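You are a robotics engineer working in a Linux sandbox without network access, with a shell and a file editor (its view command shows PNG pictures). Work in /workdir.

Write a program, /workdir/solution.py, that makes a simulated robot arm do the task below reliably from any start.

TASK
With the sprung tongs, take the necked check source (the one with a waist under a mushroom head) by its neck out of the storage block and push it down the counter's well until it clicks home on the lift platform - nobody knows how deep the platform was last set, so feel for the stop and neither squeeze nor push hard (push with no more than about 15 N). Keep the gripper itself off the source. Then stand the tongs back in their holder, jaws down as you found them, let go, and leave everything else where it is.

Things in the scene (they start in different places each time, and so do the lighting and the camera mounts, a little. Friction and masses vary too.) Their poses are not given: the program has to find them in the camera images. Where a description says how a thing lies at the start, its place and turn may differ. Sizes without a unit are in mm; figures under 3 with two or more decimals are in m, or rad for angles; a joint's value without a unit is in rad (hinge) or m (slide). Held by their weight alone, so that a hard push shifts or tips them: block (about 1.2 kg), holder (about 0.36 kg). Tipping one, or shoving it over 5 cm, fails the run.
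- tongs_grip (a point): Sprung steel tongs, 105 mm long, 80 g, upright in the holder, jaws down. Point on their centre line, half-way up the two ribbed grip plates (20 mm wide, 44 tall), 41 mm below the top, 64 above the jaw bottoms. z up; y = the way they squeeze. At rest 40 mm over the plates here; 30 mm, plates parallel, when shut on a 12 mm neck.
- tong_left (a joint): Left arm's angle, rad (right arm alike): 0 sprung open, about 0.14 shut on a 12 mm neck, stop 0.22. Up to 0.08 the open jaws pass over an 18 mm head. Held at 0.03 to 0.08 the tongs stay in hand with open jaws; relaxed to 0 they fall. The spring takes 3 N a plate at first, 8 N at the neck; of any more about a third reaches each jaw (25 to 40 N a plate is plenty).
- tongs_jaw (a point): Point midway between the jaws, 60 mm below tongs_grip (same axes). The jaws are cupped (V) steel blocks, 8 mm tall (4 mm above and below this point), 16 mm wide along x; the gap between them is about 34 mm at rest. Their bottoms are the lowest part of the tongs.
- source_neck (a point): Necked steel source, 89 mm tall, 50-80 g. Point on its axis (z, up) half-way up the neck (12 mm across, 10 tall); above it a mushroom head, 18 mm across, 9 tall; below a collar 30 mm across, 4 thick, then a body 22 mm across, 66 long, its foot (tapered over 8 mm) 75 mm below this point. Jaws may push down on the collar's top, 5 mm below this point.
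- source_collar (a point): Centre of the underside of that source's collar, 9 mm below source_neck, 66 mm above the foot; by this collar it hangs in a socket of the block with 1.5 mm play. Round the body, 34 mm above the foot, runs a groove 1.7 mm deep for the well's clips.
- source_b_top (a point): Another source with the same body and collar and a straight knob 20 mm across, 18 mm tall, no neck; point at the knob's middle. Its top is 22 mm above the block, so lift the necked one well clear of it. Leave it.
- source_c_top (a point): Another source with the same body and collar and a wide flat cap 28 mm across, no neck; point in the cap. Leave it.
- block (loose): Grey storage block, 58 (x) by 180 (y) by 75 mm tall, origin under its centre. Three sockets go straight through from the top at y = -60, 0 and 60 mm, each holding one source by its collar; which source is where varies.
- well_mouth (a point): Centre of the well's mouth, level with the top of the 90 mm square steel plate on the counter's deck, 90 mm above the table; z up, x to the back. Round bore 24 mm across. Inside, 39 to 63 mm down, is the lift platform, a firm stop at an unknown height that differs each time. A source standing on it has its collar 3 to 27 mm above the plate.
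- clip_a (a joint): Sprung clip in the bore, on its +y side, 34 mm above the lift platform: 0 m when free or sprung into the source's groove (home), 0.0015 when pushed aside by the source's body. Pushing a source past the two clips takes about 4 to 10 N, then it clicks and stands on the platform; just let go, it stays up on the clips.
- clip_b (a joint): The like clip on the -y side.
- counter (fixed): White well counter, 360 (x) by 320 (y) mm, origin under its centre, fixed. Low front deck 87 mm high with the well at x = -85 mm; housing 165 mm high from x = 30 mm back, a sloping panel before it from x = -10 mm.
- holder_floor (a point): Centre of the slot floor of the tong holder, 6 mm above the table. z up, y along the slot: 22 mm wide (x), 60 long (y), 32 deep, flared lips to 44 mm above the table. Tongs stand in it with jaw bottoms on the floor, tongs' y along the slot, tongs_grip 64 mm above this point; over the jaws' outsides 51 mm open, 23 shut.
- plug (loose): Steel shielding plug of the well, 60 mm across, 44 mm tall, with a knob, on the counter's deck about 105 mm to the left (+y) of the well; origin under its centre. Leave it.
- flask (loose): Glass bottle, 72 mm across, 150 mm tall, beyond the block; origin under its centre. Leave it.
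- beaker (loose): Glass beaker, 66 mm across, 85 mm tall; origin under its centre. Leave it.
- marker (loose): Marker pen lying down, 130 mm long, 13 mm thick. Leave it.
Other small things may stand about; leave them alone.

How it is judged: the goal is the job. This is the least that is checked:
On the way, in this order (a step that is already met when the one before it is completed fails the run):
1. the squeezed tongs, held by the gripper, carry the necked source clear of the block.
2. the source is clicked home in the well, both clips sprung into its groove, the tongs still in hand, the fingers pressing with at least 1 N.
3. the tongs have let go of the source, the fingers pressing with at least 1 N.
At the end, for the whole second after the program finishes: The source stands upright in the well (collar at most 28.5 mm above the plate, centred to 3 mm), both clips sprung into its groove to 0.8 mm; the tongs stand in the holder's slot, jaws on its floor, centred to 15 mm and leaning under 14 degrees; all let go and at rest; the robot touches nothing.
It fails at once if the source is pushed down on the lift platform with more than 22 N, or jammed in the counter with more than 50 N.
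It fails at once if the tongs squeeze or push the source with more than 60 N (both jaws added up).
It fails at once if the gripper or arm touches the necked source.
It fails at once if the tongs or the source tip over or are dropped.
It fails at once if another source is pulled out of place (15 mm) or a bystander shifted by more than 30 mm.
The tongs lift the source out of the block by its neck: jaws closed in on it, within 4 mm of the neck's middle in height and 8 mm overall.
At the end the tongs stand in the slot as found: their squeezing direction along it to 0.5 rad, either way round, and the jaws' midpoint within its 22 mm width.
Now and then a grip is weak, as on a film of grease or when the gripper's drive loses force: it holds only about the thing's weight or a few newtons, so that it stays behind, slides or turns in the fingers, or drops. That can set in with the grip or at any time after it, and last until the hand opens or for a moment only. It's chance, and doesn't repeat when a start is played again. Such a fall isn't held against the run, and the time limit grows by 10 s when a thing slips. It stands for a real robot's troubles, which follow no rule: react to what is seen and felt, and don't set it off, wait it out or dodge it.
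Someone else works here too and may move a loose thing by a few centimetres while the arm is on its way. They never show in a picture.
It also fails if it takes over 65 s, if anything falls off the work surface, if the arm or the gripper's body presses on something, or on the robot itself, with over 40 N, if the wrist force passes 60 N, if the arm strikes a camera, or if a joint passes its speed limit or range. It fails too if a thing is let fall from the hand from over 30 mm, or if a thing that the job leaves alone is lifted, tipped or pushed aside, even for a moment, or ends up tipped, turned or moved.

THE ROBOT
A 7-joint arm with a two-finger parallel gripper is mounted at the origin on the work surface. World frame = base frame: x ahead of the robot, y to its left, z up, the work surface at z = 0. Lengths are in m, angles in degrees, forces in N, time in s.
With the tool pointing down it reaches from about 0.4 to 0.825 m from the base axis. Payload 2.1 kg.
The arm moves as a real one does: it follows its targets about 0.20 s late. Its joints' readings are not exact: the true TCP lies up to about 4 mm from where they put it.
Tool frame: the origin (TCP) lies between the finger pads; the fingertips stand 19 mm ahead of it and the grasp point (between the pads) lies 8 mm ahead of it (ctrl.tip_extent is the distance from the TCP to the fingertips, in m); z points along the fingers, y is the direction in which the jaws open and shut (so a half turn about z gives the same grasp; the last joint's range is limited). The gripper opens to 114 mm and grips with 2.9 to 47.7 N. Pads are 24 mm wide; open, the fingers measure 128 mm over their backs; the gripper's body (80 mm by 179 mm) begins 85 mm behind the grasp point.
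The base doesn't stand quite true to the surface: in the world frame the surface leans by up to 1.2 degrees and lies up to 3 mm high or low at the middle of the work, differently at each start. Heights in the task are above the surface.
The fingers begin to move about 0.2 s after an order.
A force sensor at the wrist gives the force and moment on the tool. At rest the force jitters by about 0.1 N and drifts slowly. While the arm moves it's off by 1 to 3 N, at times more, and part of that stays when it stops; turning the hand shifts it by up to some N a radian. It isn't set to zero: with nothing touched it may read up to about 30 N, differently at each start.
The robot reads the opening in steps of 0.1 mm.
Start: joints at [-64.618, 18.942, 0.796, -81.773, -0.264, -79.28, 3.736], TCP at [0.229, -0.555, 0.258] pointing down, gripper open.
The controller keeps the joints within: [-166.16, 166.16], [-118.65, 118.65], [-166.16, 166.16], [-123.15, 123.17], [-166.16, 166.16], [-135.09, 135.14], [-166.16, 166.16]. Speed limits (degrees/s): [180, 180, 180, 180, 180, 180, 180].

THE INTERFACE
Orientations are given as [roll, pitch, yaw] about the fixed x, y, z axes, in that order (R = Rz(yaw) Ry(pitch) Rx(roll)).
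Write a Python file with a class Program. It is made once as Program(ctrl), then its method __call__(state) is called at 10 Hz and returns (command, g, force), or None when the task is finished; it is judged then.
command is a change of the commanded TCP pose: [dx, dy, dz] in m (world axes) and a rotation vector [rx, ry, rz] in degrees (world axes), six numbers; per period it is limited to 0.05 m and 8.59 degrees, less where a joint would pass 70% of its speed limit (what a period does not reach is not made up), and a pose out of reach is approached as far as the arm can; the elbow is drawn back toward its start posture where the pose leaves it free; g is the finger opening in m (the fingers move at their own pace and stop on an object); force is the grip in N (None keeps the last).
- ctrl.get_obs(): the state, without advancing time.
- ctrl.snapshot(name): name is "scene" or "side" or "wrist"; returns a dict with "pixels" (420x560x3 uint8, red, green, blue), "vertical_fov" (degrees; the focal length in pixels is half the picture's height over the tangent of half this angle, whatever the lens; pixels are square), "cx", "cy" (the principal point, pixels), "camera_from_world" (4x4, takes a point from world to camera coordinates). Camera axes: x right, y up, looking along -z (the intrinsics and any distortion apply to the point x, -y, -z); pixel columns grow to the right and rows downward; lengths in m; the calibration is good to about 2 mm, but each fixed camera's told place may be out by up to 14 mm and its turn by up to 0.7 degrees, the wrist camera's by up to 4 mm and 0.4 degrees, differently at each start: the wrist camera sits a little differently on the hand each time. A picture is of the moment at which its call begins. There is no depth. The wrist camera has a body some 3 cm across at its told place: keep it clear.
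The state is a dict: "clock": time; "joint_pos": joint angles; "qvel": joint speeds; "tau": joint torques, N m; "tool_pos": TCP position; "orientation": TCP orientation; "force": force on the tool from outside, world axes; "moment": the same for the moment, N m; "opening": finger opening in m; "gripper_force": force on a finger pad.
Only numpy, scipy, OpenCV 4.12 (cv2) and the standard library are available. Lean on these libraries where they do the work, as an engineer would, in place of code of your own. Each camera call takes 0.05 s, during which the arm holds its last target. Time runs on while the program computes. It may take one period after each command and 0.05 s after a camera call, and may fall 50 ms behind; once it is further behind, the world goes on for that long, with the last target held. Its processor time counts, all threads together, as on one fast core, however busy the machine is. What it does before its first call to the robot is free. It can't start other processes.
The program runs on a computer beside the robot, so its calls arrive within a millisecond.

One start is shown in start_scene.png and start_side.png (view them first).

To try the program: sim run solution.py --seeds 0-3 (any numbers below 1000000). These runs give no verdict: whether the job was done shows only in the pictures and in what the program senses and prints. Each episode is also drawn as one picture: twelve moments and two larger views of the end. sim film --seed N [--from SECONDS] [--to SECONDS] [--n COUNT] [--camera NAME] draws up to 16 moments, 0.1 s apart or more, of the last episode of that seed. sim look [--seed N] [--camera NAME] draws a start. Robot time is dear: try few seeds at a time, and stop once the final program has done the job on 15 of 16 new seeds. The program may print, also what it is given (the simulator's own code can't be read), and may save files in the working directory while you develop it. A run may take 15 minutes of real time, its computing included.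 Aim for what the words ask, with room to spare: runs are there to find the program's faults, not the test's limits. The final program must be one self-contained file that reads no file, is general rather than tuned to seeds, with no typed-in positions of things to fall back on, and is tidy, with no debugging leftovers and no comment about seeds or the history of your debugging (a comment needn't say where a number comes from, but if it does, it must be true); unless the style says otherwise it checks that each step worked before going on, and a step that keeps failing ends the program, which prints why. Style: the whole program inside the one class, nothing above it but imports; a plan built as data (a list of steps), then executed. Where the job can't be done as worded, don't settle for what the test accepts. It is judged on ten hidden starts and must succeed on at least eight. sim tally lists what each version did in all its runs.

View /workdir/start_scene.png

View /workdir/start_side.png

```bash
cd /workdir; ls -la; sim --help; nproc; python3 -c "import cv2,scipy,numpy;print(cv2.__version__,scipy.__version__,numpy.__version__)"; pip list 2>/dev/null
```

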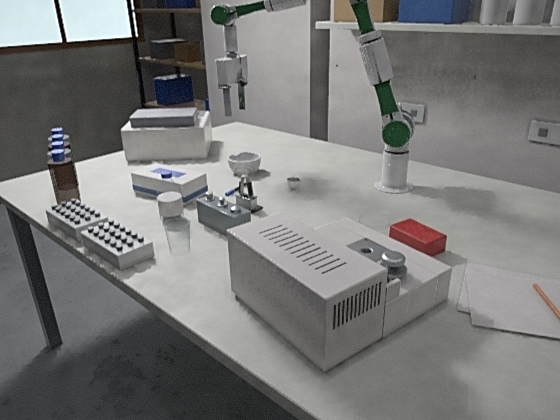

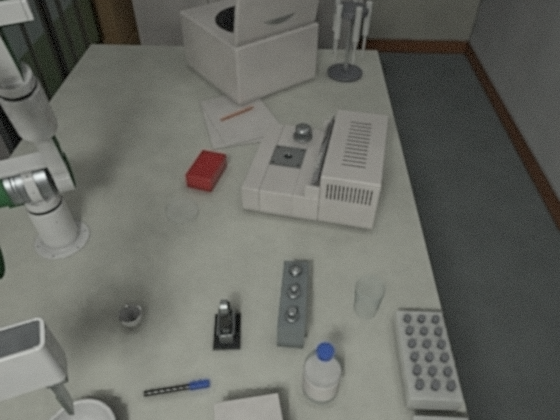

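```text
total 656
drwxr-xr-x  3 agent agent   4096 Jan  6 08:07 .
drwxr-xr-x 23 root  root    4096 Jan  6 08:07 ..
drwxr-xr-x  2 agent agent   4096 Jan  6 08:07 pics
-rw-r--r--  1 agent agent 338135 Jan  1  1970 start_scene.png
-rw-r--r--  1 agent agent 319016 Jan  1  1970 start_side.png
usage: sim [-h] {run,look,film,tally} ...

positional arguments:
  {run,look,film,tally}

options:
  -h, --help            show this help message and exit
4
4.12.0 1.16.1 2.3.5
```

```bash
cd /workdir; for c in run look film tally; do sim $c --help; done; ls pics; sim tally; sim look --seed 1 --camera wrist; sim look --seed 1; ls pics
```

```text
usage: sim run [-h] [--seeds SEEDS] [--film] program

positional arguments:
  program

options:
  -h, --help     show this help message and exit
  --seeds SEEDS
  --film
usage: sim look [-h] [--seed SEED] [--camera CAMERA]

options:
  -h, --help       show this help message and exit
  --seed SEED
  --camera CAMERA
usage: sim film [-h] [--seed SEED] [--from START] [--to STOP] [--n N]
                [--camera CAMERA]

options:
  -h, --help       show this help message and exit
  --seed SEED
  --from START
  --to STOP
  --n N
  --camera CAMERA
usage: sim tally [-h] [program]

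positional arguments:
  program

options:
  -h, --help  show this help message and exit
no runs yet
picture: /workdir/pics/look_1.png
picture: /workdir/pics/look_2.png
look_1.png
look_2.png
```

View /workdir/pics/look_1.png

View /workdir/pics/look_2.png

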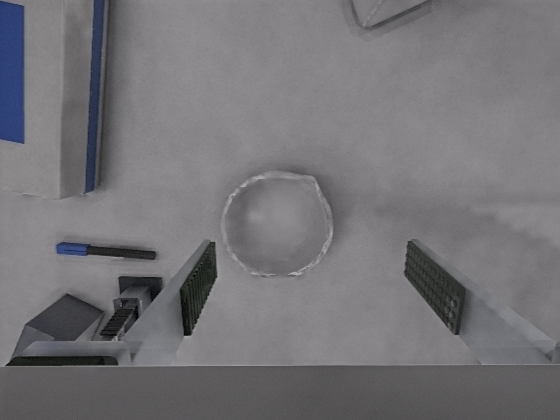

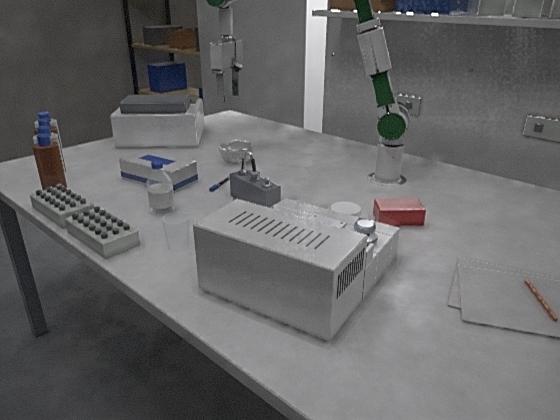

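```bash
cd /workdir; for s in 0 1 2 3 4 5 6 7 8 9 10 11; do sim look --seed $s --camera side; done; ls pics; python3 -c "
import cv2,numpy as np
im=[cv2.imread(f'pics/look_{i}.png') for i in range(3,15)]
print(im[0].shape)
cv2.imwrite('m.png',np.vstack([np.hstack(im[i:i+3]) for i in range(0,12,3)]))"
```

View /workdir/m.png

```text
picture: /workdir/pics/look_3.png
picture: /workdir/pics/look_4.png
picture: /workdir/pics/look_5.png
picture: /workdir/pics/look_6.png
picture: /workdir/pics/look_7.png
picture: /workdir/pics/look_8.png
picture: /workdir/pics/look_9.png
picture: /workdir/pics/look_10.png
picture: /workdir/pics/look_11.png
picture: /workdir/pics/look_12.png
picture: /workdir/pics/look_13.png
picture: /workdir/pics/look_14.png
look_1.png
look_10.png
look_11.png
look_12.png
look_13.png
look_14.png
look_2.png
look_3.png
look_4.png
look_5.png
look_6.png
look_7.png
look_8.png
look_9.png
(420, 560, 3)
```

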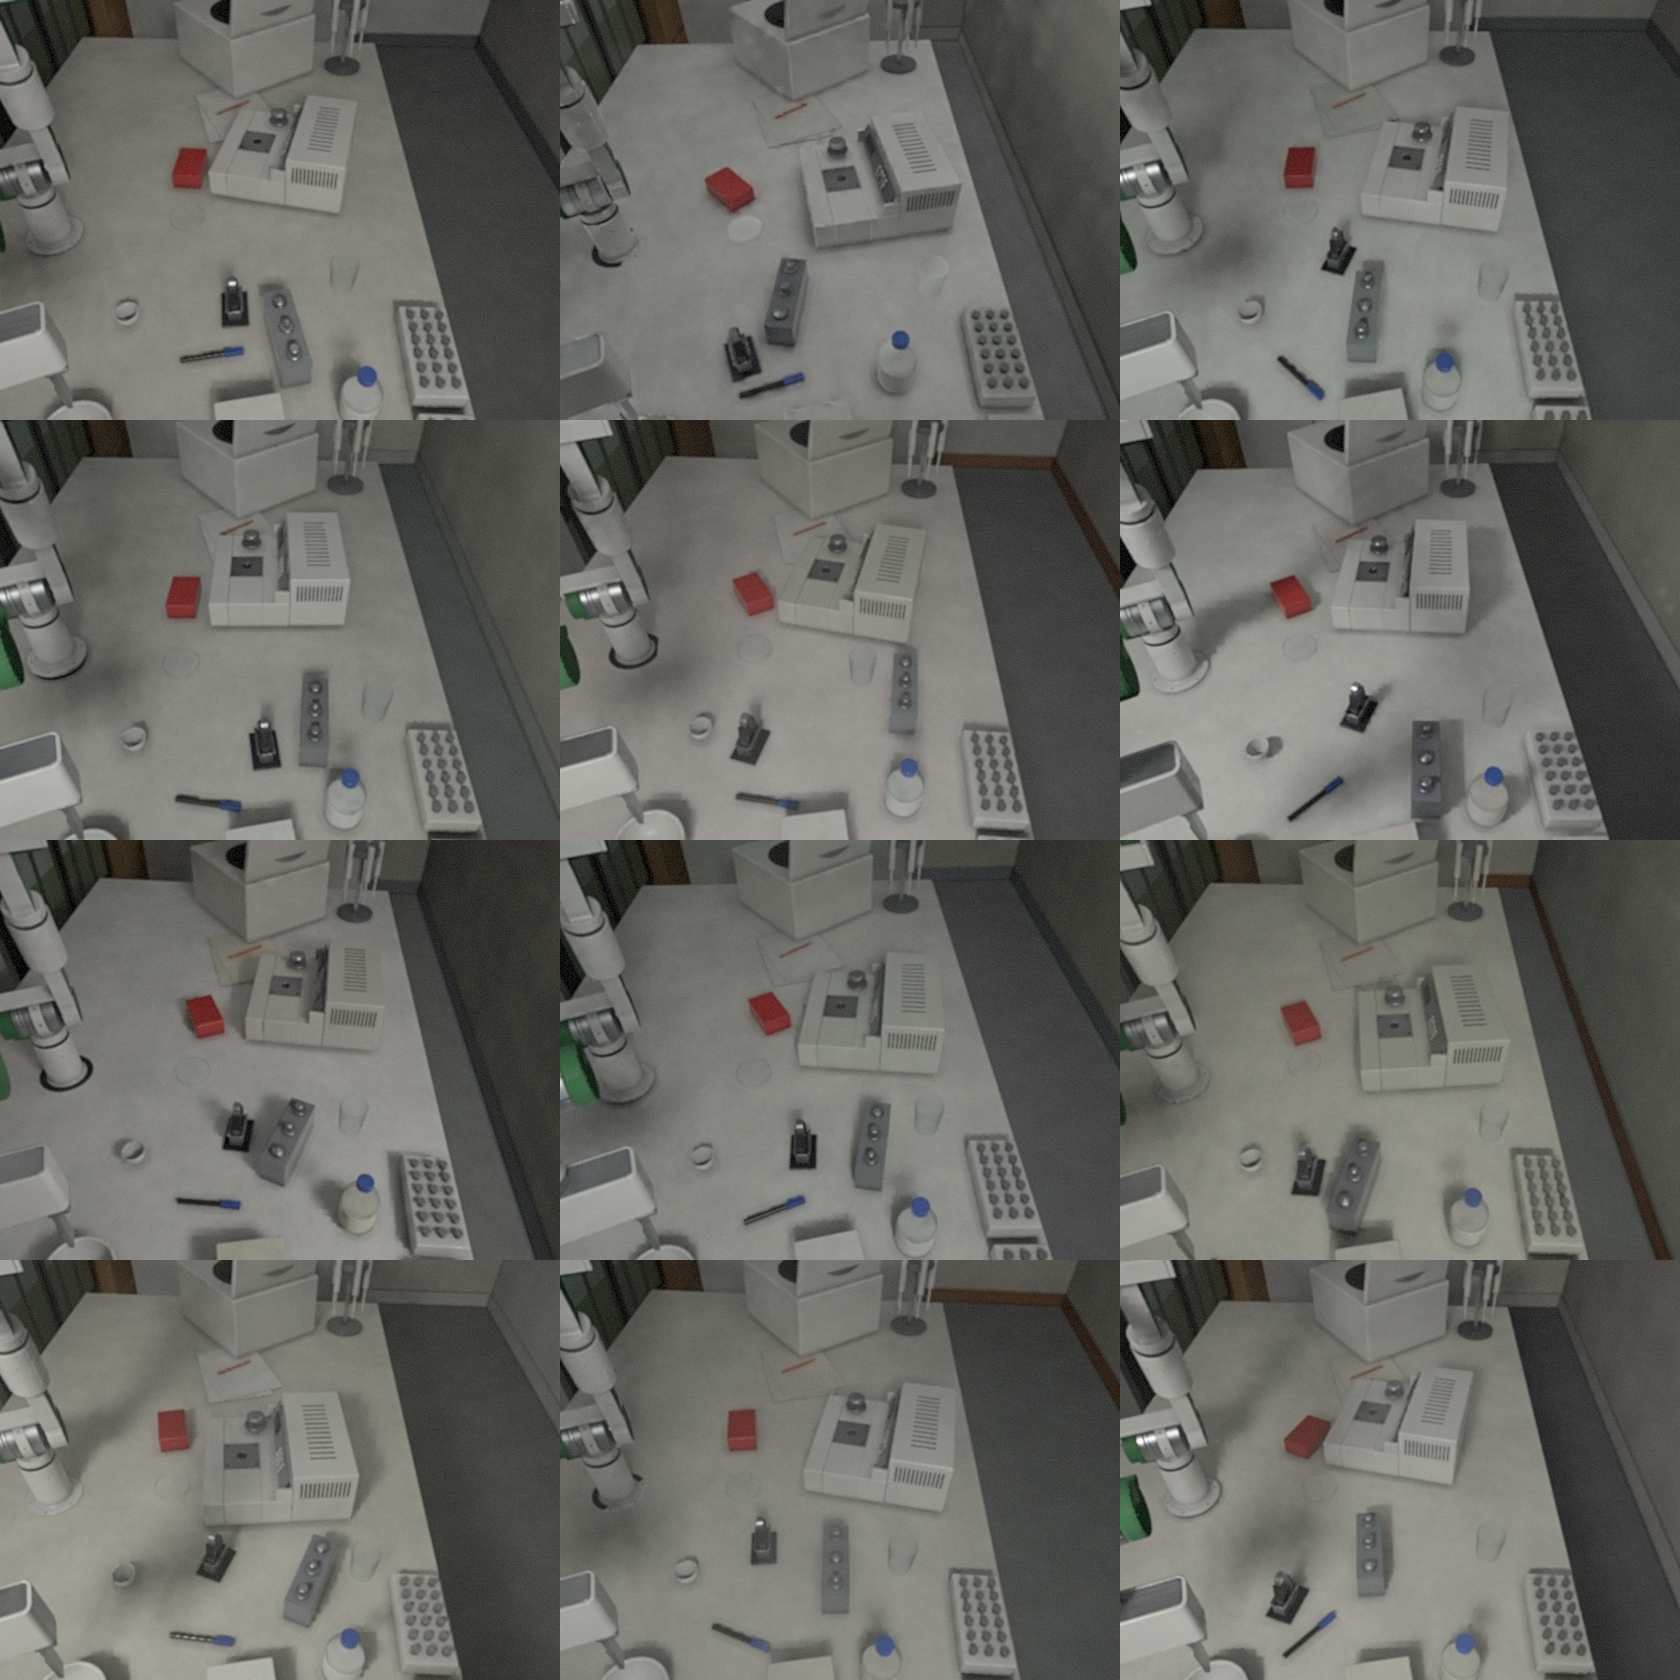

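```bash
cd /workdir; mkdir -p d; cat > p0.py <<'E'
import numpy as np, pickle, cv2
from scipy.spatial.transform import Rotation as R
np.set_printoptions(precision=4,suppress=True,linewidth=150)
class Program:
    def __init__(s,ctrl):
        s.c=ctrl; s.g=s.run(); s.rec=[]; print([a for a in dir(ctrl) if a[0]!='_'], ctrl.tip_extent)
    def __call__(s,st):
        s.st=st
        return next(s.g,None)
    def run(s):
        st=s.st; print(st)
        T=np.eye(4);T[:3,:3]=R.from_euler('xyz',st['orientation'],degrees=True).as_matrix();T[:3,3]=st['tool_pos']
        for n in ['scene','side','wrist']:
            p=s.c.snapshot(n); s.rec.append((n,p,st)); print(n,{k:v for k,v in p.items() if k!='pixels'}); print(np.linalg.inv(p['camera_from_world']))
        print(np.linalg.inv(T)@np.linalg.inv(p['camera_from_world']))
        pickle.dump(s.rec,open('d/p0.pkl','wb'))
        yield [0]*6,0.114,None
E
sim run p0.py --seeds 0
```

```text
seed 0: ran (1.55 s)
  peaks (forces smoothed over 0.04 s; joint_speed as a share of its limit): {'wrist_N': 0.31, 'joint_speed': 0.0}
  printed:
    ['PlanningError', 'get_obs', 'snapshot', 'tip_extent'] 0.019
    {'clock': 0.0, 'joint_pos': array([-64.5565,  19.1775,   0.9885, -82.0152,  -0.0053, -79.2714,   3.8217]), 'qvel': array([-0.216 ,  0.188 , -0.1077, -0.2723,  0.2075,  0.3212,  0.1076]), 'tau': array([ -0.1259, -19.0239,  -0.9593,  10.0817,  -0.4362,  -0.2678,   0.0211]), 'tool_pos': array([ 0.2321, -0.5518,  0.2529]), 'orientation': array([-179.7119,    0.4817,  -67.441 ]), 'force': array([  8.0705,  15.8031, -26.4887]), 'moment': array([ 0.5032, -0.0229,  0.1382]), 'gripper_force': 0.0, 'opening': 0.113484}
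    scene {'vertical_fov': 49.10580643293548, 'cx': 283.41546996633747, 'cy': 209.1724292516222, 'camera_from_world': array([[-0.6862,  0.7271,  0.0232,  0.3684],
           [-0.3173, -0.3278,  0.8899,  0.1003],
           [ 0.6546,  0.6033,  0.4556, -1.6238],
           [ 0.    ,  0.    ,  0.    ,  1.    ]])}
    [[-0.6862 -0.3173  0.6546  1.3475]
     [ 0.7271 -0.3278  0.6033  0.7445]
     [ 0.0232  0.8899  0.4556  0.642 ]
     [ 0.      0.      0.      1.    ]]
    side {'vertical_fov': 48.053447231534626, 'cx': 278.09079140761816, 'cy': 217.12752841018903, 'camera_from_world': array([[ 0.9997,  0.0244,  0.0001, -0.5654],
           [-0.0171,  0.6965,  0.7174, -0.0513],
           [ 0.0175, -0.7172,  0.6967, -1.2113],
           [ 0.    ,  0.    ,  0.    ,  1.    ]])}
    [[ 0.9997 -0.0171  0.0175  0.5855]
     [ 0.0244  0.6965 -0.7172 -0.8192]
     [ 0.0001  0.7174  0.6967  0.8807]
     [ 0.      0.      0.      1.    ]]
    wrist {'vertical_fov': 67.14402527150928, 'cx': 283.06826788962167, 'cy': 209.42666720388416, 'camera_from_world': array([[-0.9234, -0.3837, -0.0049,  0.0227],
           [ 0.3719, -0.8916, -0.2582, -0.5457],
           [ 0.0947, -0.2403,  0.9661, -0.5739],
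           [ 0.    ,  0.    ,  0.    ,  1.    ]])}
    [[-0.9234  0.3719  0.0947  0.2783]
     [-0.3837 -0.8916 -0.2403 -0.6157]
     [-0.0049 -0.2582  0.9661  0.4136]
     [ 0.      0.      0.      1.    ]]
    [[ 0.0001  0.9682  0.2501  0.0754]
     [ 1.     -0.0001 -0.0001 -0.0189]
     [-0.0001  0.2501 -0.9682 -0.1612]
     [ 0.      0.      0.      1.    ]]
seed 0 drawn, picture: /workdir/pics/film_1_0.png
1 run
```

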